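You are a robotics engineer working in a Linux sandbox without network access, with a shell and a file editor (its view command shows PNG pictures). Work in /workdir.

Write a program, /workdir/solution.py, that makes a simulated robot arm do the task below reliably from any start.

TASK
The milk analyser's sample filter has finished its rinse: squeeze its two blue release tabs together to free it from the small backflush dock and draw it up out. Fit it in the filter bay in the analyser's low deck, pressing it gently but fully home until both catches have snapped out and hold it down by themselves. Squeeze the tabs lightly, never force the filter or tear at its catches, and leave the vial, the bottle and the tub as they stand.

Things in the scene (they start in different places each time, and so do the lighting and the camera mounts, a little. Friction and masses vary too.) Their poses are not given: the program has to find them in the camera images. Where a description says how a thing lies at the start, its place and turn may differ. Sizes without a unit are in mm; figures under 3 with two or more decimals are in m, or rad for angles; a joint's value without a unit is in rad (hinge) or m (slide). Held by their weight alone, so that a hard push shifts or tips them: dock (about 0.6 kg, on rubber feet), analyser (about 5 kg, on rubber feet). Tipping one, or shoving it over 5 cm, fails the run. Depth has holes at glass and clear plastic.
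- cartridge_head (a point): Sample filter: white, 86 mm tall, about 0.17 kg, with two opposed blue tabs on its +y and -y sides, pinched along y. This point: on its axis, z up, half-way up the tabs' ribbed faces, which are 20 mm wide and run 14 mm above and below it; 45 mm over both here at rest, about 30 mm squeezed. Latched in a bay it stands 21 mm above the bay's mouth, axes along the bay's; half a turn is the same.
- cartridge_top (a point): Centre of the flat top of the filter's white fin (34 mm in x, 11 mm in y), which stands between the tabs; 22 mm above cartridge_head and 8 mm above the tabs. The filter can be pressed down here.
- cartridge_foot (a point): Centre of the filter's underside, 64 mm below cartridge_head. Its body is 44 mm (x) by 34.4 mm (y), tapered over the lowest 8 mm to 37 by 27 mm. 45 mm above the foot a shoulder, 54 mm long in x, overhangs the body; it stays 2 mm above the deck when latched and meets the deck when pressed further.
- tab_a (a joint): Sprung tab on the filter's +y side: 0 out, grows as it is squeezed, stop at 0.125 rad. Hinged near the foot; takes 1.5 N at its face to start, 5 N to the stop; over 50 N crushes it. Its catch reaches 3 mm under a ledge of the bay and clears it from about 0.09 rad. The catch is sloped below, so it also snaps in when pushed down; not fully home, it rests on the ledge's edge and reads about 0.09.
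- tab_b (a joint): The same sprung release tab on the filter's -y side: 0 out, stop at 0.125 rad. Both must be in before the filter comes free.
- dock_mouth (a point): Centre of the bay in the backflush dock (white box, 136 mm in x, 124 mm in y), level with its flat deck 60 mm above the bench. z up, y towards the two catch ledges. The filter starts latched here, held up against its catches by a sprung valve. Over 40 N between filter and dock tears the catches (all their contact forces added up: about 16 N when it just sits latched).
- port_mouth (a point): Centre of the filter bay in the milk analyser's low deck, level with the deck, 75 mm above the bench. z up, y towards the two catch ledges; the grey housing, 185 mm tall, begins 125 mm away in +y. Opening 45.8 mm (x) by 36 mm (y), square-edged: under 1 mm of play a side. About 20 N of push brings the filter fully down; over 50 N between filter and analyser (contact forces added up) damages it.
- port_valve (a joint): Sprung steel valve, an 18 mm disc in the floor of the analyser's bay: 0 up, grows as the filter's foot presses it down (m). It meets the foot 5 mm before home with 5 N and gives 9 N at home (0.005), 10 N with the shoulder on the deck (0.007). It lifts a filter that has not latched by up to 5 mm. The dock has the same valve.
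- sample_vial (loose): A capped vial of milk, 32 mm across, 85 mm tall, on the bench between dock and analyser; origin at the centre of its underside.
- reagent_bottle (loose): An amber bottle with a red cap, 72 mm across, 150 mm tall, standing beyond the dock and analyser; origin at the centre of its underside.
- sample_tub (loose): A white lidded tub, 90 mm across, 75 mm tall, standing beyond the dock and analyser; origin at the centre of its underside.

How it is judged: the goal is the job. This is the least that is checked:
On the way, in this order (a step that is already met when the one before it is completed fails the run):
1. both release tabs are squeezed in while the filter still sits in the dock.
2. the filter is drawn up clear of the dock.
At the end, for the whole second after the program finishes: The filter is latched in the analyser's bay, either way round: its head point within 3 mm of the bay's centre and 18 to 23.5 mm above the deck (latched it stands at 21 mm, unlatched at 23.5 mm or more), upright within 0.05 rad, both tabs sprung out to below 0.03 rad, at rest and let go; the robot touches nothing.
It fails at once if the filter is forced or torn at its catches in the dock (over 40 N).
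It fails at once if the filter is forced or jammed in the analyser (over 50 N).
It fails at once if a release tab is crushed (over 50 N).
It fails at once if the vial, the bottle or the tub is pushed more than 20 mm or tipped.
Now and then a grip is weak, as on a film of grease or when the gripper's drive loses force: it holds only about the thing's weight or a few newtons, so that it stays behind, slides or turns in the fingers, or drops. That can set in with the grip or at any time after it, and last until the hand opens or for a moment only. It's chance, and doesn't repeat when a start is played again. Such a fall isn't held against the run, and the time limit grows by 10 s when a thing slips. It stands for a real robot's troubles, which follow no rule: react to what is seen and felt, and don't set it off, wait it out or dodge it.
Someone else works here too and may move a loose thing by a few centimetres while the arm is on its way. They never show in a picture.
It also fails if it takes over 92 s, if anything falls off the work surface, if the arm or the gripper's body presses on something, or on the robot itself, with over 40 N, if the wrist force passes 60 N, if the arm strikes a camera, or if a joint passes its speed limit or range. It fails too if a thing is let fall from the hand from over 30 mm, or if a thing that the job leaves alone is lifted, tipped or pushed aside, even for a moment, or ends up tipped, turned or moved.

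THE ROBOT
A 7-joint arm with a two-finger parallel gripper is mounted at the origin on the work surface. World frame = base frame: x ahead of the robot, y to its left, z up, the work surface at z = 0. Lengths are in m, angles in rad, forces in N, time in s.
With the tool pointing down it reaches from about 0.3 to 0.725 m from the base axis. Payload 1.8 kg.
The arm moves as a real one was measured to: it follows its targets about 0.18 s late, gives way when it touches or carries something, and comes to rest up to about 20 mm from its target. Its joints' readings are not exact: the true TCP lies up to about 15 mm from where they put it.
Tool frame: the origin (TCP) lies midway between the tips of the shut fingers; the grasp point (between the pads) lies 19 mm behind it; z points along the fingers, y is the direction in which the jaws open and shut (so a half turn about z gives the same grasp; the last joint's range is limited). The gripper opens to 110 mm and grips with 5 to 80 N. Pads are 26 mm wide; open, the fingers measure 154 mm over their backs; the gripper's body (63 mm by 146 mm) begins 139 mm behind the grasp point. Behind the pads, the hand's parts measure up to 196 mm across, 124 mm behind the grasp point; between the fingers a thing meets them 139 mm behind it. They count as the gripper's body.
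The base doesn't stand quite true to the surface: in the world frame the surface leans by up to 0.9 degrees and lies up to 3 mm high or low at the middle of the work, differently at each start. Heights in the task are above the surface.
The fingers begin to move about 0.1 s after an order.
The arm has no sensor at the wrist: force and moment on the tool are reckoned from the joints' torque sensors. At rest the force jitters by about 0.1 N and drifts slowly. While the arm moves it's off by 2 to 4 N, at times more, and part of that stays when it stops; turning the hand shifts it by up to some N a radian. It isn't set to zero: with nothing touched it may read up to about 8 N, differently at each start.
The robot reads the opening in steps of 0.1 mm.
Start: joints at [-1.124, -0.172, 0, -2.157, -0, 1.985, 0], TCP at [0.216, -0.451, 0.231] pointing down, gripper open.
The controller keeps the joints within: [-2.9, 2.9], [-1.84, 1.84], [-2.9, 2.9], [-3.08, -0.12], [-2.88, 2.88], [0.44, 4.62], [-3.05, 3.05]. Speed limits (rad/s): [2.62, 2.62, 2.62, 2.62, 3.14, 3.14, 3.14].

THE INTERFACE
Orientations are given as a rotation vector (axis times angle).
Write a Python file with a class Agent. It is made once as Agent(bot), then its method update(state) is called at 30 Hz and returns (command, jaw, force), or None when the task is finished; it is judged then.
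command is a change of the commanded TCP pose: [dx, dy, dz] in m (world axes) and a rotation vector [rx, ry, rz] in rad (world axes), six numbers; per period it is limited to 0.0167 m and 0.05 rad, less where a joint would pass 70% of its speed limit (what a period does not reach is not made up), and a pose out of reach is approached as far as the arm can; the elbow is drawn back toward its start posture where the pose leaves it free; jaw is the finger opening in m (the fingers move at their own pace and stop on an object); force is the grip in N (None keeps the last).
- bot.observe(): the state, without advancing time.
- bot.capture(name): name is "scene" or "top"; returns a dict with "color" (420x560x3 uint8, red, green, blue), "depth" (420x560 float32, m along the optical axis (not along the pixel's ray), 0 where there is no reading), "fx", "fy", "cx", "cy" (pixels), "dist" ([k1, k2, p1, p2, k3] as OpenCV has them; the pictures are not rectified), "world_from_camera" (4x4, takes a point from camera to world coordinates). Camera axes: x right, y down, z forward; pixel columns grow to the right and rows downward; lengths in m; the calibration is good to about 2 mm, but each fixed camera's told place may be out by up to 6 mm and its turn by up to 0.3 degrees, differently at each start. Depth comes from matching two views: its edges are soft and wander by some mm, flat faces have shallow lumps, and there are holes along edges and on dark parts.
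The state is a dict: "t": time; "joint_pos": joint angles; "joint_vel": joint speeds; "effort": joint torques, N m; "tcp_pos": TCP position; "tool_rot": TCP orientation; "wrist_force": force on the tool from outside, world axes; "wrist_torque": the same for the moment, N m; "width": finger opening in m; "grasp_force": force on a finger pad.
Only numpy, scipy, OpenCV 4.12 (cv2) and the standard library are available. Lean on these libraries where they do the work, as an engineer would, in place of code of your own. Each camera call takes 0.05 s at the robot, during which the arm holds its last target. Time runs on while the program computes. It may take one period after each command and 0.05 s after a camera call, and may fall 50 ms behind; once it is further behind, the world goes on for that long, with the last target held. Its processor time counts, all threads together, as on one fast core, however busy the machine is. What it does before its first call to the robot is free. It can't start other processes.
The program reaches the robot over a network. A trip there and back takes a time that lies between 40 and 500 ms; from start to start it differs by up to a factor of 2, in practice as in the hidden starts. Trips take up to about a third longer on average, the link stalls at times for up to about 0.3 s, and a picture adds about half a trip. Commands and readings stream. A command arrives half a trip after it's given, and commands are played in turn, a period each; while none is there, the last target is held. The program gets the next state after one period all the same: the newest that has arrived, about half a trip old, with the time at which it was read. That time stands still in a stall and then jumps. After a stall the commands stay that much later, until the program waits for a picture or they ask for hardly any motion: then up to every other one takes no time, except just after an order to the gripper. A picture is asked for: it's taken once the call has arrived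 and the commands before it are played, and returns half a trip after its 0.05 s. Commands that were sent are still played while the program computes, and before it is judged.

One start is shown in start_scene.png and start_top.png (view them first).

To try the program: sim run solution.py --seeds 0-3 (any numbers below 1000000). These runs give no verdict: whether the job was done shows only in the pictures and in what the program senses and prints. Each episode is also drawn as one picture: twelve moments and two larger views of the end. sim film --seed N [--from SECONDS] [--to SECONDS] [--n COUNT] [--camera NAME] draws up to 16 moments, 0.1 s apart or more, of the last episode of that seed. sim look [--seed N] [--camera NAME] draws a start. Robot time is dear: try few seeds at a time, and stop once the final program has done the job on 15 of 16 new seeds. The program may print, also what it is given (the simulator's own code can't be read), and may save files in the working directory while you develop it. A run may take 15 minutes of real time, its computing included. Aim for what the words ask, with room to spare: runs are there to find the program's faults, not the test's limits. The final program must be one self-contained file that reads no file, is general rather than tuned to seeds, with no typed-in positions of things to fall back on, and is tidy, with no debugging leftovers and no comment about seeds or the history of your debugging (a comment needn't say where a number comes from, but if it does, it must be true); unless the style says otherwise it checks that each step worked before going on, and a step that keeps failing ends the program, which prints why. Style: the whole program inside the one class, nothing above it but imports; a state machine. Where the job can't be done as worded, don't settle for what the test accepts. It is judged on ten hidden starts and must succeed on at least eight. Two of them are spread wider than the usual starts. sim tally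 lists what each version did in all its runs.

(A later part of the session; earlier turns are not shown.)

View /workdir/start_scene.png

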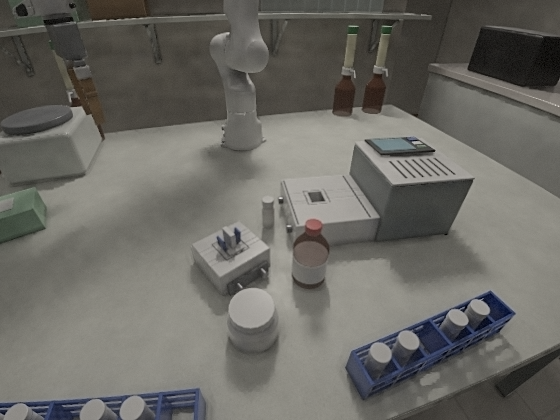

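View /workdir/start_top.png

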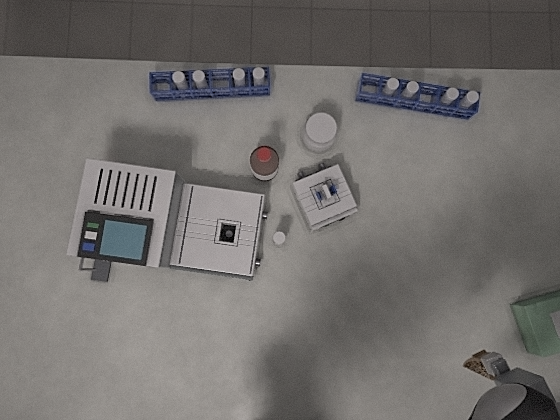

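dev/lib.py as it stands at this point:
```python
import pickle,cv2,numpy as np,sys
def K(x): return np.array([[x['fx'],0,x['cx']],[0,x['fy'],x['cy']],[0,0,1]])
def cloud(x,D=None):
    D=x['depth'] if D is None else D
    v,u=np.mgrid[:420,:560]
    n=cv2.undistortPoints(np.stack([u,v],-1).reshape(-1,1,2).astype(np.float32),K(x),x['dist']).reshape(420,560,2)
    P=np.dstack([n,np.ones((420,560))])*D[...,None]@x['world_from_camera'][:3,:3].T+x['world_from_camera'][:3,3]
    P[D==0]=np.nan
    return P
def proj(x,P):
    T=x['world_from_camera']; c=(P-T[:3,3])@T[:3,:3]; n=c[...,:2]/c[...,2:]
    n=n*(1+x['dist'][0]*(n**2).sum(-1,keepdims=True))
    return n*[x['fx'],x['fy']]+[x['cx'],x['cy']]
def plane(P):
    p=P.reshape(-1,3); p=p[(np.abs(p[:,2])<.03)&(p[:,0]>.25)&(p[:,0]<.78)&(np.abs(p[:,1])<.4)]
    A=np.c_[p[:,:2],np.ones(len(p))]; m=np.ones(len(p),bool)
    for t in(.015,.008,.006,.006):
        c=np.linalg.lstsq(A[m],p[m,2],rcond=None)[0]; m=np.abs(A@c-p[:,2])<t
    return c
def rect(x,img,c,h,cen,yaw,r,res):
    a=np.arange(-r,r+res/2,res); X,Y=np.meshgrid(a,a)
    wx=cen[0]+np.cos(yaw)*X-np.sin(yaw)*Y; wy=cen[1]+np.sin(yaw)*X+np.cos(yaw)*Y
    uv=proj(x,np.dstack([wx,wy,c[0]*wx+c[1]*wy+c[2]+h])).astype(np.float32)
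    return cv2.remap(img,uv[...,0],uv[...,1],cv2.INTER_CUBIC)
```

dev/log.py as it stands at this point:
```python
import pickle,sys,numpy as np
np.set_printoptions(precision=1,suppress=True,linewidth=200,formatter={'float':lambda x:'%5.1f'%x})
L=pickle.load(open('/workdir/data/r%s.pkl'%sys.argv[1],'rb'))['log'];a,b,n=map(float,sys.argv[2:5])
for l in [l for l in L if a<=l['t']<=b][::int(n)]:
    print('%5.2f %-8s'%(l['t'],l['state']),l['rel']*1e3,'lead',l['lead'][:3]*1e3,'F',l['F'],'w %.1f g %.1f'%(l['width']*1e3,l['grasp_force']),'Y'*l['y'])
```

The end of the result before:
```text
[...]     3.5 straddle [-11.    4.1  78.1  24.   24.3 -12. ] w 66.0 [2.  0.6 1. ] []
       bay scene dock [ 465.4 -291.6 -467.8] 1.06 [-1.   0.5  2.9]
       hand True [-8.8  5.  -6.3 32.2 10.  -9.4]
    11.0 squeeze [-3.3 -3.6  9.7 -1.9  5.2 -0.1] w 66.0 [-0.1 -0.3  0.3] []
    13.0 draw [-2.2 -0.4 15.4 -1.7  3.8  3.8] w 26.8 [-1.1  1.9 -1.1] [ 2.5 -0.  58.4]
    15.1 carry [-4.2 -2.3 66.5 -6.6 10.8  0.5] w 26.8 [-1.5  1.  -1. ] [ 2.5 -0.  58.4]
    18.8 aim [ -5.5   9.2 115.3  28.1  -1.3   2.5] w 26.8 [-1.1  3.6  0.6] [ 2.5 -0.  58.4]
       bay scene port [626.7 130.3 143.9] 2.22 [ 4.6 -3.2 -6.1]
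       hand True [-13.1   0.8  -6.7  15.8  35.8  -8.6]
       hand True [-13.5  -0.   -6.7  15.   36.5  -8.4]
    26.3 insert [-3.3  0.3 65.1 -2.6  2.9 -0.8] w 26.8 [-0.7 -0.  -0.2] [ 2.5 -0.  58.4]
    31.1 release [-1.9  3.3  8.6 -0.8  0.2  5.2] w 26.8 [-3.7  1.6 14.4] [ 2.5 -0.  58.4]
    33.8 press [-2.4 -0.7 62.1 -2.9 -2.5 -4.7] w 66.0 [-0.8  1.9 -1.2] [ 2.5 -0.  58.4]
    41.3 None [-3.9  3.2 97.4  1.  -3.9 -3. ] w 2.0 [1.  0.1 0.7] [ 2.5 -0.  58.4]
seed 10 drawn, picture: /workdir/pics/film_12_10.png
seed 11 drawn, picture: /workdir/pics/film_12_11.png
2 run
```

View /workdir/pics/film_12_10.png

```bash
cd /workdir; python3 dev/log.py 1252198 4 44 6; cat > dev/views.py <<'E'
import pickle,sys,numpy as np,cv2
from lib import proj
ims=[]
for id in sys.argv[1:]:
  for r in pickle.load(open('/workdir/data/r%s.pkl'%id,'rb'))['views']:
    v=r['view']
    if r['state']=='survey': continue
    u=proj(v,r['now']['tcp_pos']+r['error'][:3]-[0,0,.02])
    im=cv2.getRectSubPix(np.clip(v['color'].astype(np.float32)*1.3,0,255).astype(np.uint8)[...,::-1].copy(),(64,80),tuple(map(float,u)))
    im=cv2.resize(im,None,fx=5,fy=5,interpolation=cv2.INTER_CUBIC);cv2.putText(im,'%s %.1f'%(r['state'],r['now']['t']),(3,15),0,.5,(0,255,255));ims.append(im)
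while len(ims)%6: ims.append(ims[0]*0)
cv2.imwrite('/workdir/pics/v.png',np.vstack([np.hstack(ims[i:i+6]) for i in range(0,len(ims),6)]))
E
python3 dev/views.py 1252198 1246130
```

View /workdir/pics/v.png

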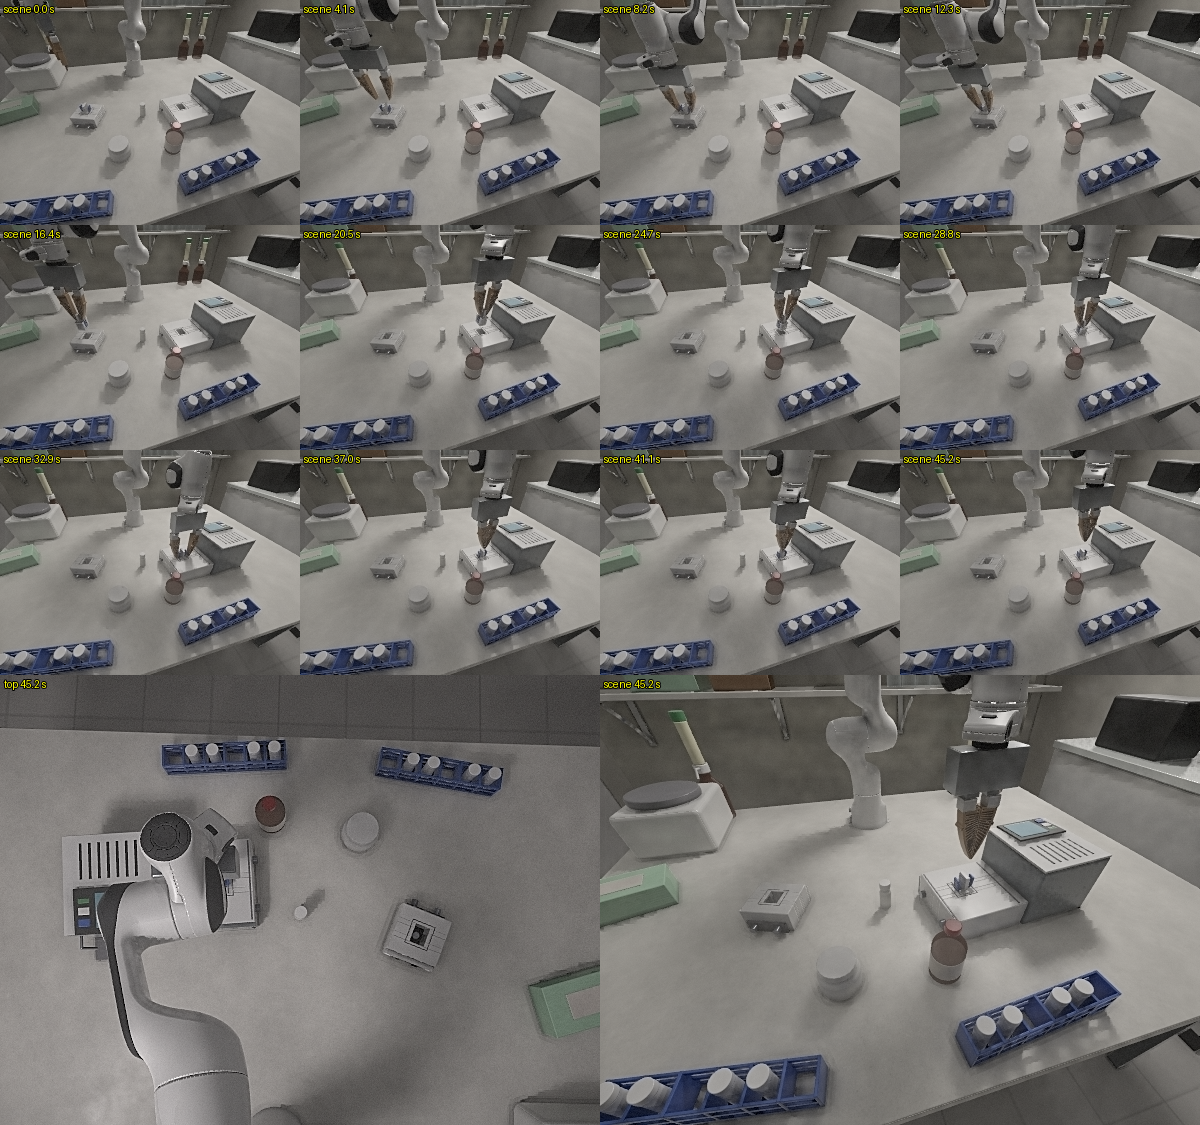

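```text
 4.56 straddle [ -8.0   3.9  76.4  13.7  33.1  -5.1] lead [ -1.4  -5.2   1.4] F [  0.2  -0.6   0.7] w 66.0 g 0.0 
 4.77 straddle [ -8.0   3.9  76.4  13.7  33.1  -5.0] lead [ -1.7  -5.1   1.4] F [ -0.6  -0.6  -0.5] w 66.0 g 0.0 
 4.80 straddle [ -7.9   3.9  76.4  13.5  32.8  -5.0] lead [ -1.7  -5.1   1.4] F [ -1.0  -0.4  -0.5] w 66.0 g 0.0 
 5.17 straddle [ -4.5   1.8  71.8   6.5  17.0  -3.0] lead [ -1.5  -5.3   1.4] F [ -1.8  -0.9   0.1] w 66.0 g 0.0 
 5.37 straddle [ -2.2   0.7  70.0   2.9   7.6  -1.9] lead [ -0.4  -6.1  -0.7] F [ -1.0  -0.9  -0.1] w 66.0 g 0.0 
 5.54 straddle [ -0.9  -0.3  66.8   0.0   1.1  -0.8] lead [ -0.0  -6.2  -1.8] F [ -1.5  -0.2   0.5] w 66.0 g 0.0 
 5.77 straddle [ -0.0  -0.9  65.6  -2.5  -2.4  -0.3] lead [  0.1  -6.1  -1.9] F [ -3.0  -1.1   1.3] w 66.0 g 0.0 
 6.42 straddle [  1.1  -1.8  63.2  -7.1  -5.3   0.9] lead [  0.1  -5.5  -1.6] F [  1.7   1.2  -1.3] w 66.0 g 0.0 
 6.62 straddle [  1.0  -1.9  63.1  -7.4  -5.1   1.2] lead [  0.1  -4.4  -1.6] F [  2.0   1.0  -0.7] w 66.0 g 0.0 
 6.83 straddle [  0.8  -2.1  60.1  -7.9  -4.7   1.9] lead [  0.1  -3.1  -1.6] F [  1.2   0.0  -0.4] w 66.0 g 0.0 
 7.03 straddle [  0.3  -1.5  50.4  -7.3  -3.4   2.7] lead [  0.1  -2.4  -1.6] F [  2.4  -0.1  -0.6] w 66.0 g 0.0 
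 7.22 straddle [ -0.3  -0.7  38.1  -5.8  -0.8   3.7] lead [  0.3  -2.1  -1.6] F [  2.6   0.3  -1.1] w 66.0 g 0.0 
 7.42 straddle [ -0.5  -0.5  27.2  -5.1   0.1   4.0] lead [  0.7  -2.0  -1.6] F [  1.1  -0.2   0.8] w 66.0 g 0.0 
 7.62 straddle [ -0.8  -0.5  16.4  -4.3   1.7   3.8] lead [  1.0  -2.0  -1.6] F [ -0.3  -0.6  -1.7] w 66.0 g 0.0 
 7.82 straddle [ -0.8  -0.8   9.8  -3.9   3.7   3.5] lead [  1.6  -1.9  -1.6] F [  3.2  -0.6  -1.8] w 66.0 g 0.0 
 8.01 straddle [ -0.5  -1.1   7.9  -4.5   3.9   3.3] lead [  2.5  -1.7  -1.6] F [  1.1  -0.4  -0.3] w 66.0 g 0.0 
 8.22 straddle [  0.2  -1.4   5.8  -5.5   2.3   3.5] lead [  2.7  -1.2  -1.6] F [  1.6   0.8   0.3] w 66.0 g 0.0 
 8.42 straddle [  0.8  -1.2   2.7  -6.1   1.1   4.3] lead [  2.7  -0.3  -1.6] F [  2.4   0.4   1.4] w 66.0 g 1.3 
 8.62 straddle [  0.9  -1.3   2.5  -6.7   1.1   4.4] lead [  2.4   0.8  -1.6] F [  0.5   1.1   5.7] w 66.0 g 2.0 
 9.38 straddle [ -1.2  -3.1   0.2  -1.1   1.0   4.1] lead [  1.6   2.0  -1.6] F [ -0.5  -0.1   7.2] w 66.0 g 3.1 
 9.58 straddle [ -1.2  -3.1   0.2  -1.1   0.9   4.0] lead [  0.9   3.1  -1.6] F [ -0.5  -0.7   7.1] w 66.0 g 3.1 
 9.78 straddle [ -1.1  -3.1   0.3  -0.6   0.7   3.0] lead [  0.1   4.2   7.0] F [ -0.6  -0.7   6.7] w 66.0 g 2.6 
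 9.98 straddle [ -0.4  -2.6   1.7   1.1  -2.0   1.2] lead [ -0.5   5.4   7.0] F [  0.5  -0.8   1.5] w 66.0 g 0.0 
10.18 straddle [  1.7  -1.0   5.5   2.6  -8.9   1.3] lead [ -1.5   5.6   7.2] F [  1.1  -0.7  -1.8] w 66.0 g 0.0 
10.38 straddle [  3.3  -0.7   9.5   2.0 -15.2   1.3] lead [ -3.3   6.1   7.5] F [  1.8   1.0  -0.9] w 66.0 g 0.0 
10.58 straddle [  2.2  -1.1   9.4   2.3 -12.4   1.2] lead [ -5.3   6.7   7.2] F [  1.4   1.1  -2.0] w 66.0 g 0.0 
10.78 straddle [  0.1  -1.4   8.9   3.0  -6.8   1.2] lead [ -6.4   7.0   7.2] F [  2.7  -0.2   0.0] w 66.0 g 0.0 
10.97 straddle [ -1.6  -1.5   8.6   3.6  -2.0   1.1] lead [ -6.9   7.0   7.2] F [  1.4  -1.2   1.6] w 66.0 g 0.0 
11.18 straddle [ -2.7  -1.5   8.6   3.8   0.9   1.0] lead [ -6.8   6.9   7.2] F [  1.1  -0.0   0.3] w 66.0 g 0.0 
11.38 squeeze  [ -3.0  -1.6   8.7   3.6   1.6   1.1] lead [ -6.7   6.4   7.2] F [ -0.1  -0.1  -0.2] w 66.0 g 0.0 Y
11.58 squeeze  [ -3.0  -1.8   8.7   3.3   1.7   1.2] lead [ -6.7   6.4   7.2] F [  0.4  -0.4  -0.1] w 66.0 g 0.0 Y
11.78 squeeze  [ -3.1  -2.2   8.6   3.0   1.8   1.2] lead [ -6.7   6.4   7.2] F [  0.5  -0.1  -0.2] w 57.1 g 0.0 Y
11.97 squeeze  [ -3.1  -2.2   8.6   2.9   1.8   1.3] lead [ -6.7   6.4   7.2] F [  0.1  -0.1  -0.2] w 48.8 g 0.2 Y
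12.18 squeeze  [ -3.2  -2.7   8.7   2.9   1.6   1.1] lead [ -6.7   6.4   7.2] F [  1.1   0.3   0.4] w 43.7 g 2.3 Y
12.38 squeeze  [ -3.1  -2.6   8.8   2.7   1.5   1.4] lead [ -6.7   6.4   7.2] F [  1.1  -1.1   0.2] w 38.9 g 3.1 Y
12.58 squeeze  [ -2.9  -2.4   9.6   2.8   0.5   1.2] lead [ -6.7   6.4   7.2] F [  0.6  -1.0   2.8] w 34.0 g 3.1 Y
12.78 squeeze  [ -3.5  -2.8  14.2   1.8  -0.8   0.8] lead [ -6.7   6.4   7.2] F [  1.4  -0.6  -0.2] w 29.2 g 6.7 Y
12.96 squeeze  [ -4.0  -2.6  13.9   2.0   0.0   1.0] lead [ -6.6   6.3   7.2] F [  1.5  -1.4   1.9] w 26.9 g 20.0 Y
13.18 squeeze  [ -4.0  -2.6  13.9   1.9   0.1   1.1] lead [ -6.6   6.3   7.2] F [  1.0  -1.1   2.0] w 26.9 g 20.0 Y
13.38 draw     [ -4.0  -2.6  13.9   1.8   0.1   1.1] lead [ -6.6   6.3   7.2] F [  0.9  -1.1   2.1] w 26.9 g 20.0 Y
13.57 draw     [ -4.0  -2.6  13.9   1.7   0.1   1.2] lead [ -6.6   6.3   7.2] F [  1.0  -1.0   2.3] w 26.9 g 20.0 Y
13.78 draw     [ -4.0  -2.6  13.9   1.6   0.1   1.3] lead [ -6.6   6.3   7.2] F [  1.0  -1.0   2.3] w 26.9 g 20.0 Y
13.98 draw     [ -4.0  -2.6  13.9   1.5   0.1   1.3] lead [ -6.6   6.3   7.2] F [  1.1  -1.2   2.1] w 26.9 g 20.0 Y
14.18 draw     [ -4.3  -2.3  14.3   1.9   0.9   1.2] lead [ -6.6   6.3   7.2] F [  1.7  -0.9  -1.4] w 26.9 g 20.0 Y
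14.38 draw     [ -4.5  -2.1  17.9   1.7  -0.3   1.1] lead [ -6.6   6.3   7.2] F [  0.6   0.9  -3.2] w 26.9 g 20.0 Y
14.58 draw     [ -4.9  -2.1  27.0   0.6  -2.6   1.1] lead [ -6.4   6.2   7.2] F [  1.9  -1.3  -2.7] w 26.9 g 20.0 Y
14.78 draw     [ -5.3  -2.1  37.7   0.0  -2.9   0.8] lead [ -6.4   6.2   7.2] F [  0.9   0.4  -3.5] w 26.9 g 20.0 Y
14.98 draw     [ -6.2  -2.0  47.1   0.4  -0.8   0.5] lead [ -6.2   6.2   7.2] F [  0.8  -0.2  -3.2] w 26.9 g 20.0 Y
15.18 draw     [ -8.9  -1.2  54.9   1.7   5.6   0.4] lead [ -6.1   6.2   7.2] F [  1.4   0.2  -2.6] w 26.9 g 20.0 Y
15.38 draw     [ -9.3  -1.2  60.7   1.6   6.4   0.4] lead [ -6.1   6.2   7.2] F [  0.1  -0.2  -2.6] w 26.9 g 20.0 Y
15.82 carry    [ -9.1  -1.2  64.2   1.5   6.2   0.3] lead [ -3.8   4.8   7.4] F [  0.8  -1.0  -3.4] w 26.9 g 20.0 
16.01 carry    [ -9.0  -1.2  64.8   1.7   6.6   0.5] lead [ -2.8   4.2   7.4] F [  0.1  -1.1  -3.3] w 26.9 g 20.0 
16.22 carry    [ -7.1  -1.4  77.0   2.0   8.9   0.9] lead [ -2.8   4.2   7.4] F [  0.6  -1.1  -3.5] w 26.9 g 20.0 
16.42 carry    [ -6.1  -1.0 103.5   0.6   6.9   1.8] lead [ -2.5   4.2   7.4] F [  1.3  -0.5  -2.5] w 26.9 g 20.0 
16.62 carry    [ -6.5  -0.3 125.0  -1.4   1.7   2.7] lead [ -2.3   4.2   7.9] F [  0.6  -1.0  -1.0] w 26.9 g 20.0 
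16.82 carry    [ -6.1   3.7 128.1  -1.5   0.5   9.2] lead [ -2.3   4.2   7.9] F [  0.1  -1.2  -0.6] w 26.9 g 20.0 
17.02 carry    [ -3.8  20.8 127.3   1.2   2.8  36.5] lead [ -2.3   4.2   7.9] F [  0.7  -2.3  -1.4] w 26.9 g 20.0 
17.22 carry    [ -5.9  54.3 126.1   6.5   8.1  82.1] lead [ -2.3   4.2   7.9] F [  0.4  -1.4  -2.7] w 26.9 g 20.0 
17.42 carry    [-12.2  99.6 126.8   9.6  12.5 125.0] lead [ -2.3   4.2   7.9] F [  0.9  -1.1  -1.7] w 26.9 g 20.0 
17.61 carry    [-20.3 149.4 127.7  10.9  15.7 169.8] lead [ -2.3   4.2   7.9] F [  0.6  -0.8  -3.2] w 26.9 g 20.0 
17.81 carry    [-29.3 203.2 127.8  11.6  17.9 218.6] lead [ -2.3   4.2   7.9] F [  0.7  -0.3  -3.1] w 26.9 g 20.0 
18.02 carry    [-73.5 -207.9 112.5  17.2  14.4 -175.2] lead [ -2.3   4.2   7.9] F [  1.1  -1.4  -1.8] w 26.9 g 20.0 
18.21 carry    [-62.7 -154.8 112.4  18.9  12.2 -127.6] lead [ -2.3   4.2   7.9] F [  2.1  -0.9  -1.7] w 26.9 g 20.0 
18.42 carry    [-52.4 -101.2 113.4  23.2   6.4 -80.0] lead [ -2.3   4.2   7.9] F [  1.0  -0.6  -1.3] w 26.9 g 20.0 
18.61 carry    [-38.8 -59.7 113.6  26.9  -1.2 -40.6] lead [ -2.3   4.2   7.9] F [  0.0  -0.3  -2.1] w 26.9 g 20.0 
18.81 carry    [-24.8 -25.7 111.8  28.4  -8.1  -6.6] lead [ -2.3   4.2   7.9] F [  0.8  -0.7  -1.5] w 26.9 g 20.0 
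19.02 carry    [-14.5  -0.9 110.3  30.8 -11.4  18.0] lead [ -2.3   4.2   7.8] F [  1.4  -1.2  -1.6] w 26.9 g 20.0 
19.21 aim      [-10.4   9.7 109.8  33.1 -10.5  28.6] lead [  0.6   2.3   7.8] F [  0.9   0.1  -2.4] w 26.9 g 20.0 
19.42 aim      [ -9.9   7.7 105.8  25.6  -5.7  24.1] lead [  3.0  -0.7   7.6] F [ -0.1  -1.2  -2.2] w 26.9 g 20.0 
19.62 aim      [ -7.5   4.4 101.5  14.9  -1.7  15.0] lead [  4.9  -2.6   7.2] F [  0.7  -1.0  -2.7] w 26.9 g 20.0 
19.81 aim      [ -4.8   1.9 101.0   6.4  -0.5   6.5] lead [  5.7  -3.5   7.4] F [ -0.9  -0.6  -1.8] w 26.9 g 20.0 
20.01 aim      [ -3.0   0.2 101.3   0.8   0.1   0.3] lead [  5.6  -3.8   8.0] F [ -0.4  -0.8  -2.0] w 26.9 g 20.0 
20.82 aim      [ -1.9 -10.5 103.9 -23.6   6.0  -3.0] lead [  4.8  -3.4   8.0] F [ -0.3  -0.3  -0.6] w 26.9 g 20.0 
21.02 aim      [ -1.9 -10.6 103.9 -24.1   6.0  -3.1] lead [  3.6  -3.3   8.0] F [ -0.1  -0.6  -0.6] w 26.9 g 20.0 
21.23 aim      [ -2.3 -10.5 102.2 -26.1   8.5  -2.4] lead [  2.4  -3.3   8.0] F [  0.3  -1.3  -0.5] w 26.9 g 20.0 
21.43 aim      [ -3.8 -10.0  96.5 -28.1  17.3  -0.8] lead [  2.0  -3.3   8.0] F [  1.1  -0.3  -2.8] w 26.9 g 20.0 
21.62 aim      [ -3.8  -9.4  87.1 -28.3  18.2   0.7] lead [  1.7  -3.3   8.0] F [  0.9  -0.8  -0.2] w 26.9 g 20.0 
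21.82 aim      [ -3.6  -8.1  77.8 -23.2  13.3  -1.6] lead [  1.0  -2.9   8.0] F [  1.0  -1.4  -2.3] w 26.9 g 20.0 
22.02 aim      [ -3.6  -6.7  72.0 -14.6   8.4  -8.1] lead [  0.2  -0.4   7.1] F [  0.6  -1.8  -2.7] w 26.9 g 20.0 
22.22 aim      [ -2.9  -5.6  69.7  -7.3   4.8 -14.5] lead [ -0.5   1.8   6.6] F [  1.1  -2.1  -1.8] w 26.9 g 20.0 
22.43 aim      [ -2.4  -2.7  68.3  -1.8   1.6 -16.2] lead [ -1.2   3.2   6.6] F [  1.6  -0.2  -1.5] w 26.9 g 20.0 
22.62 aim      [ -2.7  -0.2  67.2   0.6   0.5 -15.1] lead [ -2.0   3.5   7.0] F [  1.9  -1.5  -1.8] w 26.9 g 20.0 
22.82 aim      [ -3.0   1.2  66.8   0.6   0.6 -13.8] lead [ -2.3   3.2   7.7] F [  0.6  -1.1  -2.6] w 26.9 g 20.0 
23.01 aim      [ -3.0   1.5  66.9   0.2   0.4 -12.4] lead [ -2.8   2.7   8.9] F [ -0.7  -0.4  -1.9] w 26.9 g 20.0 
23.22 aim      [ -3.0   1.2  67.6   0.4  -0.5  -8.0] lead [ -3.7   1.8   9.4] F [  0.6  -0.6  -2.3] w 26.9 g 20.0 
23.43 aim      [ -3.2   0.4  68.7   0.6  -1.8  -3.6] lead [ -4.7   1.6   9.6] F [  0.3  -1.6  -2.2] w 26.9 g 20.0 
23.62 aim      [ -4.0  -0.3  69.4   0.6  -2.0  -0.5] lead [ -4.8   1.6   9.6] F [  1.1  -1.1  -1.8] w 26.9 g 20.0 
23.82 aim      [ -5.1  -0.4  69.6   0.3  -1.5   0.8] lead [ -4.6   1.7   9.2] F [  2.2  -0.5  -3.3] w 26.9 g 20.0 
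24.01 aim      [ -5.4  -0.4  69.5   0.1  -1.2   1.1] lead [ -4.1   2.4   8.4] F [  1.7  -0.4  -2.2] w 26.9 g 20.0 
24.23 aim      [ -5.6  -0.3  69.3  -0.1  -0.7   1.1] lead [ -3.4   3.2   7.8] F [  1.7  -0.8  -2.7] w 26.9 g 20.0 
24.42 aim      [ -5.9   0.2  69.1  -0.3  -0.3   1.5] lead [ -2.7   3.3   7.8] F [  1.7  -0.8  -1.8] w 26.9 g 20.0 
24.62 aim      [ -6.0   0.8  69.0  -0.4  -0.3   2.0] lead [ -1.9   3.2   7.8] F [  1.8  -0.8  -1.7] w 26.9 g 20.0 
25.30 aim      [ -5.8  -0.6  69.5  -0.3  -1.4   1.2] lead [ -0.6   3.1   7.8] F [  1.6  -0.4  -1.5] w 26.9 g 20.0 
25.49 aim      [ -5.8  -0.5  69.5  -0.3  -1.4   1.2] lead [  0.6   3.1   7.8] F [  1.3  -0.2  -1.8] w 26.9 g 20.0 
25.70 aim      [ -5.5  -0.5  69.6  -0.5  -2.2   1.1] lead [  1.7   3.2   7.8] F [  1.4  -0.2  -2.0] w 26.9 g 20.0 
25.89 aim      [ -5.2  -0.5  69.4  -0.6  -3.2   1.1] lead [  2.1   4.0   6.3] F [  0.8  -0.3  -2.3] w 26.9 g 20.0 
26.10 aim      [ -5.0  -0.4  68.9  -0.7  -3.4   1.0] lead [  2.8   4.8   4.8] F [  0.9  -0.3  -2.1] w 26.9 g 20.0 
26.27 aim      [ -4.9   0.2  67.7  -0.5  -3.0   1.5] lead [  3.6   4.9   3.7] F [  2.3  -0.7  -2.1] w 26.9 g 20.0 
26.50 aim      [ -4.8   0.9  65.2  -0.3  -1.4   2.0] lead [  4.1   4.7   3.6] F [  1.5  -1.0  -2.2] w 26.9 g 20.0 
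26.70 aim      [ -4.7   0.8  64.1  -0.4  -0.6   1.6] lead [  4.9   4.1   3.7] F [  2.3  -0.4  -2.6] w 26.9 g 20.0 
26.89 insert   [ -4.6   0.5  64.0  -0.5  -0.6   1.1] lead [  5.8   3.9   3.9] F [ -0.6   0.1  -0.0] w 26.9 g 20.0 
27.10 insert   [ -4.5   0.1  63.9  -0.5  -0.8   1.0] lead [  6.6   3.9   3.9] F [ -1.4  -0.2  -0.3] w 26.9 g 20.0 
27.30 insert   [ -4.2  -0.6  63.5  -0.4  -1.0   0.9] lead [  6.8   4.0   3.9] F [ -0.7   0.2   0.8] w 26.9 g 20.0 
27.48 insert   [ -3.5  -0.8  61.7  -0.3  -1.3   0.9] lead [  6.7   4.5   3.9] F [ -1.3   1.0   0.5] w 26.9 g 20.0 
27.70 insert   [ -2.7  -0.7  58.7  -0.2  -0.9   1.0] lead [  6.3   5.2   3.9] F [ -0.9  -0.3   0.5] w 26.9 g 20.0 
27.90 insert   [ -2.1  -0.2  56.4  -0.1  -0.7   1.4] lead [  6.3   5.2   3.9] F [ -0.3  -1.1   1.3] w 26.9 g 20.0 Y
28.10 insert   [ -1.7   0.7  54.4   0.1  -0.7   2.5] lead [  6.3   5.2   3.9] F [ -0.2  -0.4   0.9] w 26.9 g 20.0 Y
28.28 insert   [ -1.0   1.2  52.2   0.4  -1.0   3.0] lead [  6.3   5.2   3.9] F [ -0.0  -0.6   2.3] w 26.9 g 20.0 Y
28.50 insert   [ -0.0   1.3  48.1   0.5  -1.0   2.9] lead [  6.3   5.2   3.9] F [ -0.8   1.0   1.2] w 26.9 g 20.0 Y
28.70 insert   [  0.4   0.7  44.2   0.3  -1.0   1.9] lead [  6.3   5.2   3.9] F [ -1.3   0.3   0.6] w 26.9 g 20.0 Y
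28.89 insert   [  0.3   0.9  40.2   0.4  -0.8   2.2] lead [  6.2   5.2   3.9] F [ -1.1  -0.4  -0.2] w 26.9 g 20.0 Y
29.10 insert   [  0.2   0.9  35.9   0.4  -0.7   2.4] lead [  6.2   5.2   3.9] F [ -1.0  -1.1   0.4] w 26.9 g 20.0 Y
29.30 insert   [  0.2   1.0  31.9   0.5  -0.8   2.5] lead [  6.2   5.0   3.9] F [ -0.9  -1.6   1.5] w 26.9 g 20.0 Y
29.50 insert   [  0.2   1.0  28.0   0.5  -0.8   2.6] lead [  6.2   5.0   3.9] F [ -1.2  -0.5   1.7] w 26.9 g 20.0 Y
29.70 insert   [  0.2   1.0  23.9   0.7  -0.8   2.6] lead [  6.1   5.0   3.9] F [ -1.9  -0.9   1.3] w 26.9 g 20.0 Y
30.26 insert   [  0.6   1.1  15.4   1.3  -2.0   2.3] lead [  6.1   5.0   3.9] F [ -0.5  -1.5   2.4] w 26.9 g 20.0 Y
30.45 insert   [  0.6   1.1  15.3   1.3  -2.3   2.3] lead [  6.1   4.9   3.9] F [ -0.4  -1.3   3.0] w 26.9 g 20.0 Y
30.66 insert   [  1.0   1.1  15.2   1.4  -3.6   2.3] lead [  6.1   4.9   3.9] F [ -1.4  -1.4   5.4] w 26.9 g 20.0 Y
30.86 insert   [  0.9   1.1  14.2   1.6  -5.0   2.3] lead [  5.7   4.9   3.9] F [ -2.0  -1.1   6.8] w 26.9 g 20.0 Y
31.04 insert   [  0.9   1.2  12.8   1.9  -7.1   2.3] lead [  5.5   4.9   3.9] F [ -2.3   0.0   9.8] w 26.9 g 20.0 Y
31.25 insert   [  1.0   1.2  11.1   2.1  -9.2   2.4] lead [  5.1   4.9   3.9] F [ -2.6   0.0   8.8] w 26.9 g 20.0 Y
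31.46 insert   [  1.0   1.2   9.7   2.3 -10.8   2.5] lead [  4.6   4.9   3.9] F [ -2.1  -0.3   8.6] w 26.9 g 20.0 Y
31.66 insert   [  1.0   1.2   8.3   2.6 -12.6   2.6] lead [  3.7   4.9   3.9] F [ -4.0   0.4  10.3] w 26.9 g 20.0 Y
31.84 insert   [  1.0   1.3   7.9   2.7 -13.1   2.5] lead [  2.4   4.9   3.9] F [ -4.0   0.0  13.3] w 26.9 g 20.1 Y
32.30 release  [  0.9   1.3   7.6   2.6 -13.4   2.7] lead [  1.4   4.9   3.9] F [ -3.9  -0.7  15.4] w 26.9 g 20.1 Y
32.48 release  [  0.9   1.3   7.6   2.5 -13.4   2.7] lead [  0.1   4.9   3.9] F [ -4.4  -1.2  15.9] w 26.9 g 20.1 Y
32.68 release  [  0.7   3.8   0.9   6.4 -17.7   3.1] lead [ -1.0   4.9   3.9] F [ -5.4   0.3  17.3] w 64.3 g 6.8 Y
32.89 release  [  0.6   5.1   1.2   7.5 -19.1   3.7] lead [ -1.6   4.9   3.9] F [ -3.1  -0.1  13.7] w 65.9 g 5.3 Y
33.10 release  [  0.7   5.1   1.2   7.5 -19.1   3.6] lead [ -2.6   4.9   3.9] F [ -3.5  -0.4  13.8] w 65.9 g 5.3 Y
33.29 release  [  0.7   5.1   1.3   7.5 -19.2   3.6] lead [ -3.6   4.9   3.9] F [ -3.8  -0.4  13.6] w 65.9 g 5.0 Y
33.50 release  [  0.8   5.2   1.6   7.6 -19.7   3.8] lead [ -4.9   4.9   3.9] F [ -4.3  -0.4  10.6] w 66.0 g 3.3 Y
33.68 release  [  0.8   5.2   1.9   7.7 -20.1   3.8] lead [ -7.1   2.4   7.0] F [ -2.5  -0.6   7.1] w 66.0 g 1.9 
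33.90 release  [  0.7   5.2   2.4   7.7 -20.6   3.8] lead [ -9.2  -0.2   7.0] F [ -1.1  -1.2   4.7] w 66.0 g 0.6 
34.10 release  [ -0.6   4.0   3.4   6.7 -17.7   2.4] lead [-10.6  -1.7   7.0] F [ -1.2  -1.2   3.1] w 66.0 g 0.0 
34.30 release  [ -5.0   1.2  10.1   4.0  -8.5  -0.4] lead [-10.6  -1.7   7.0] F [ -0.9  -2.2   1.8] w 66.0 g 0.0 
34.48 release  [ -9.7  -0.8  22.9   2.0  -2.9  -2.3] lead [ -9.9  -1.5   7.0] F [ -1.0  -2.1   0.9] w 66.0 g 0.0 
34.69 release  [-11.8  -1.3  40.0   1.4  -3.0  -2.7] lead [ -7.4  -0.9   7.0] F [ -1.4  -0.1   1.3] w 66.0 g 0.0 
35.48 press    [ -9.5  -1.0  62.0   1.2  -5.1  -3.0] lead [ -6.4   0.2   6.9] F [ -2.5  -1.2   3.0] w 66.0 g 0.0 
35.69 press    [ -9.5  -1.0  62.0   1.2  -5.0  -2.9] lead [ -6.4   0.4   6.9] F [ -2.0  -1.2   3.1] w 23.9 g 0.0 
35.89 press    [ -9.4  -0.8  61.7   1.1  -4.6  -2.7] lead [ -5.9   1.7   6.7] F [ -1.9  -1.2   3.6] w 2.3 g 0.0 
36.09 press    [ -8.6  -0.3  60.1   1.0  -3.1  -2.1] lead [ -2.8   2.6   5.3] F [ -1.2  -0.9   3.4] w 2.0 g 0.0 
36.29 press    [ -7.1   0.6  59.3   1.0  -2.2  -0.9] lead [  0.0   3.3   4.3] F [ -2.0  -0.7   3.8] w 2.0 g 0.0 
36.48 press    [ -4.3   1.3  58.4   1.1  -1.9  -0.6] lead [  2.0   3.6   3.7] F [ -1.7  -2.4   3.8] w 2.0 g 0.0 
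36.69 press    [ -1.2   1.7  57.1   1.2  -1.6  -0.7] lead [  2.9   3.6   3.5] F [ -2.7  -1.1   3.3] w 2.0 g 0.0 
36.89 press    [  0.7   2.0  56.4   1.3  -1.3  -0.7] lead [  2.9   3.4   3.6] F [ -0.7  -1.4   4.1] w 2.0 g 0.0 
37.08 press    [  1.6   2.1  56.2   1.3  -1.2  -0.7] lead [  2.4   3.0   3.9] F [ -1.2  -1.0   4.6] w 2.0 g 0.0 
37.29 press    [  1.7   2.1  56.4   1.3  -1.1  -0.7] lead [  1.7   2.1   4.8] F [ -1.5  -0.4   4.9] w 2.0 g 0.0 
37.49 press    [  1.5   2.1  56.4   1.2  -0.7  -0.7] lead [  0.5   1.2   5.3] F [ -0.0   0.1  -0.3] w 2.0 g 0.0 
37.69 press    [  1.4   1.9  56.4   1.1  -0.1  -1.0] lead [ -0.6   0.4   5.3] F [ -0.4   0.1  -0.7] w 2.0 g 0.0 
37.88 press    [  1.4   1.3  56.3   0.8  -0.1  -1.8] lead [ -1.7   0.3   5.3] F [ -0.7   0.8  -0.8] w 2.0 g 0.0 
38.09 press    [  1.3   0.9  55.6   0.5   1.0  -2.3] lead [ -2.6   0.3   5.3] F [ -0.7   1.2  -2.5] w 2.0 g 0.0 
38.29 press    [  0.4   0.8  52.9  -0.0   5.3  -2.3] lead [ -3.0   0.5   5.3] F [  0.1   0.1  -2.3] w 2.0 g 0.0 
38.49 press    [ -1.0   0.6  49.8  -0.7  10.7  -2.3] lead [ -2.9   0.9   5.3] F [ -0.0  -0.8  -2.9] w 2.0 g 0.0 
38.69 press    [ -3.4   0.2  46.3  -1.6  17.1  -2.3] lead [ -2.5   1.1   5.3] F [  0.3  -1.5  -3.1] w 2.0 g 0.0 Y
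38.89 press    [ -3.6   0.2  45.0  -1.5  17.0  -2.2] lead [ -2.5   0.9   5.3] F [  0.5  -1.7   0.7] w 2.0 g 1.9 Y
39.09 press    [ -3.5   0.2  44.7  -1.5  16.5  -2.2] lead [ -2.5   0.9   5.3] F [ -0.3  -1.5   3.6] w 2.0 g 3.6 Y
39.29 press    [ -3.5   0.2  44.4  -1.4  15.9  -2.2] lead [ -2.7   0.8   5.3] F [ -2.6  -1.7   7.4] w 2.0 g 5.2 Y
39.49 press    [ -3.5   0.1  43.1  -1.2  14.5  -2.3] lead [ -3.3   0.8   5.3] F [ -2.6  -0.2   7.5] w 2.0 g 4.7 Y
39.68 press    [ -3.5   0.1  41.9  -0.9  12.5  -2.4] lead [ -4.4   0.5   5.3] F [ -4.8  -2.4  11.8] w 2.0 g 7.5 Y
39.89 press    [ -3.5   0.1  41.7  -0.8  11.7  -2.4] lead [ -6.2   0.0   5.3] F [ -5.5  -2.4  14.7] w 2.0 g 8.9 Y
40.09 press    [ -3.6   0.1  41.5  -0.3   7.9  -2.4] lead [ -8.3  -0.5   5.3] F [ -5.3  -2.7  16.6] w 2.0 g 10.0 Y
40.29 press    [ -3.7   0.0  41.4   0.4   2.6  -2.4] lead [ -9.5  -1.0   5.3] F [ -3.8  -2.5  17.9] w 2.0 g 10.4 Y
40.74 press    [ -3.8   0.0  41.4   1.5  -5.8  -2.4] lead [-10.4  -1.3   5.3] F [ -3.5  -2.2  19.4] w 2.0 g 10.7 Y
40.95 press    [ -3.8   0.0  41.4   1.6  -6.5  -2.4] lead [-11.6  -1.5   5.3] F [ -3.8  -1.9  19.1] w 2.0 g 10.6 Y
41.15 press    [ -3.9   0.0  41.5   1.7  -7.3  -2.3] lead [-12.5  -1.7   5.3] F [ -3.0  -1.9  17.6] w 2.0 g 9.5 Y
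41.34 press    [ -3.9   0.0  41.8   1.8  -7.8  -2.3] lead [-13.1  -2.0   5.3] F [ -2.3  -2.2  14.4] w 2.0 g 8.0 Y
41.55 press    [ -3.9   0.0  42.1   1.8  -8.3  -2.3] lead [-13.4  -2.3   5.3] F [ -1.5  -1.8  10.4] w 2.0 g 6.0 Y
41.75 press    [ -3.8   0.0  42.5   1.9  -8.8  -2.3] lead [-13.4  -2.4   5.3] F [ -1.4  -1.8   6.4] w 2.0 g 4.2 Y
41.94 press    [ -3.8   0.1  43.3   2.0  -9.7  -2.3] lead [-13.4  -2.4   5.3] F [ -1.0  -1.7   3.7] w 2.0 g 3.5 Y
42.14 press    [ -4.1  -0.2  44.9   1.9 -10.2  -2.7] lead [-13.0  -2.3   7.0] F [  0.5  -2.6  -1.7] w 2.0 g 1.6 
42.35 press    [ -4.0  -0.3  44.9   1.9 -10.2  -2.8] lead [-11.3  -1.3   7.0] F [  1.3  -2.4  -1.2] w 2.0 g 1.5 
42.54 press    [ -4.5  -0.3  45.2   1.7  -9.2  -2.8] lead [ -9.5   0.1   7.0] F [  2.2  -1.4  -2.4] w 2.0 g 0.4 
42.75 press    [ -7.8  -0.8  48.6  -0.0   2.6  -2.7] lead [ -8.9   0.4   7.0] F [ -1.1  -1.5  -3.8] w 2.0 g 0.0 
42.94 press    [ -6.7  -0.2  61.5  -0.8   6.3  -2.3] lead [ -8.5   0.6   7.0] F [  0.3  -0.5  -2.0] w 2.0 g 0.0 
43.14 press    [ -5.5   0.1  77.8  -1.0   5.4  -2.3] lead [ -6.5   1.3   7.0] F [  1.0  -0.5  -2.2] w 2.0 g 0.0
```

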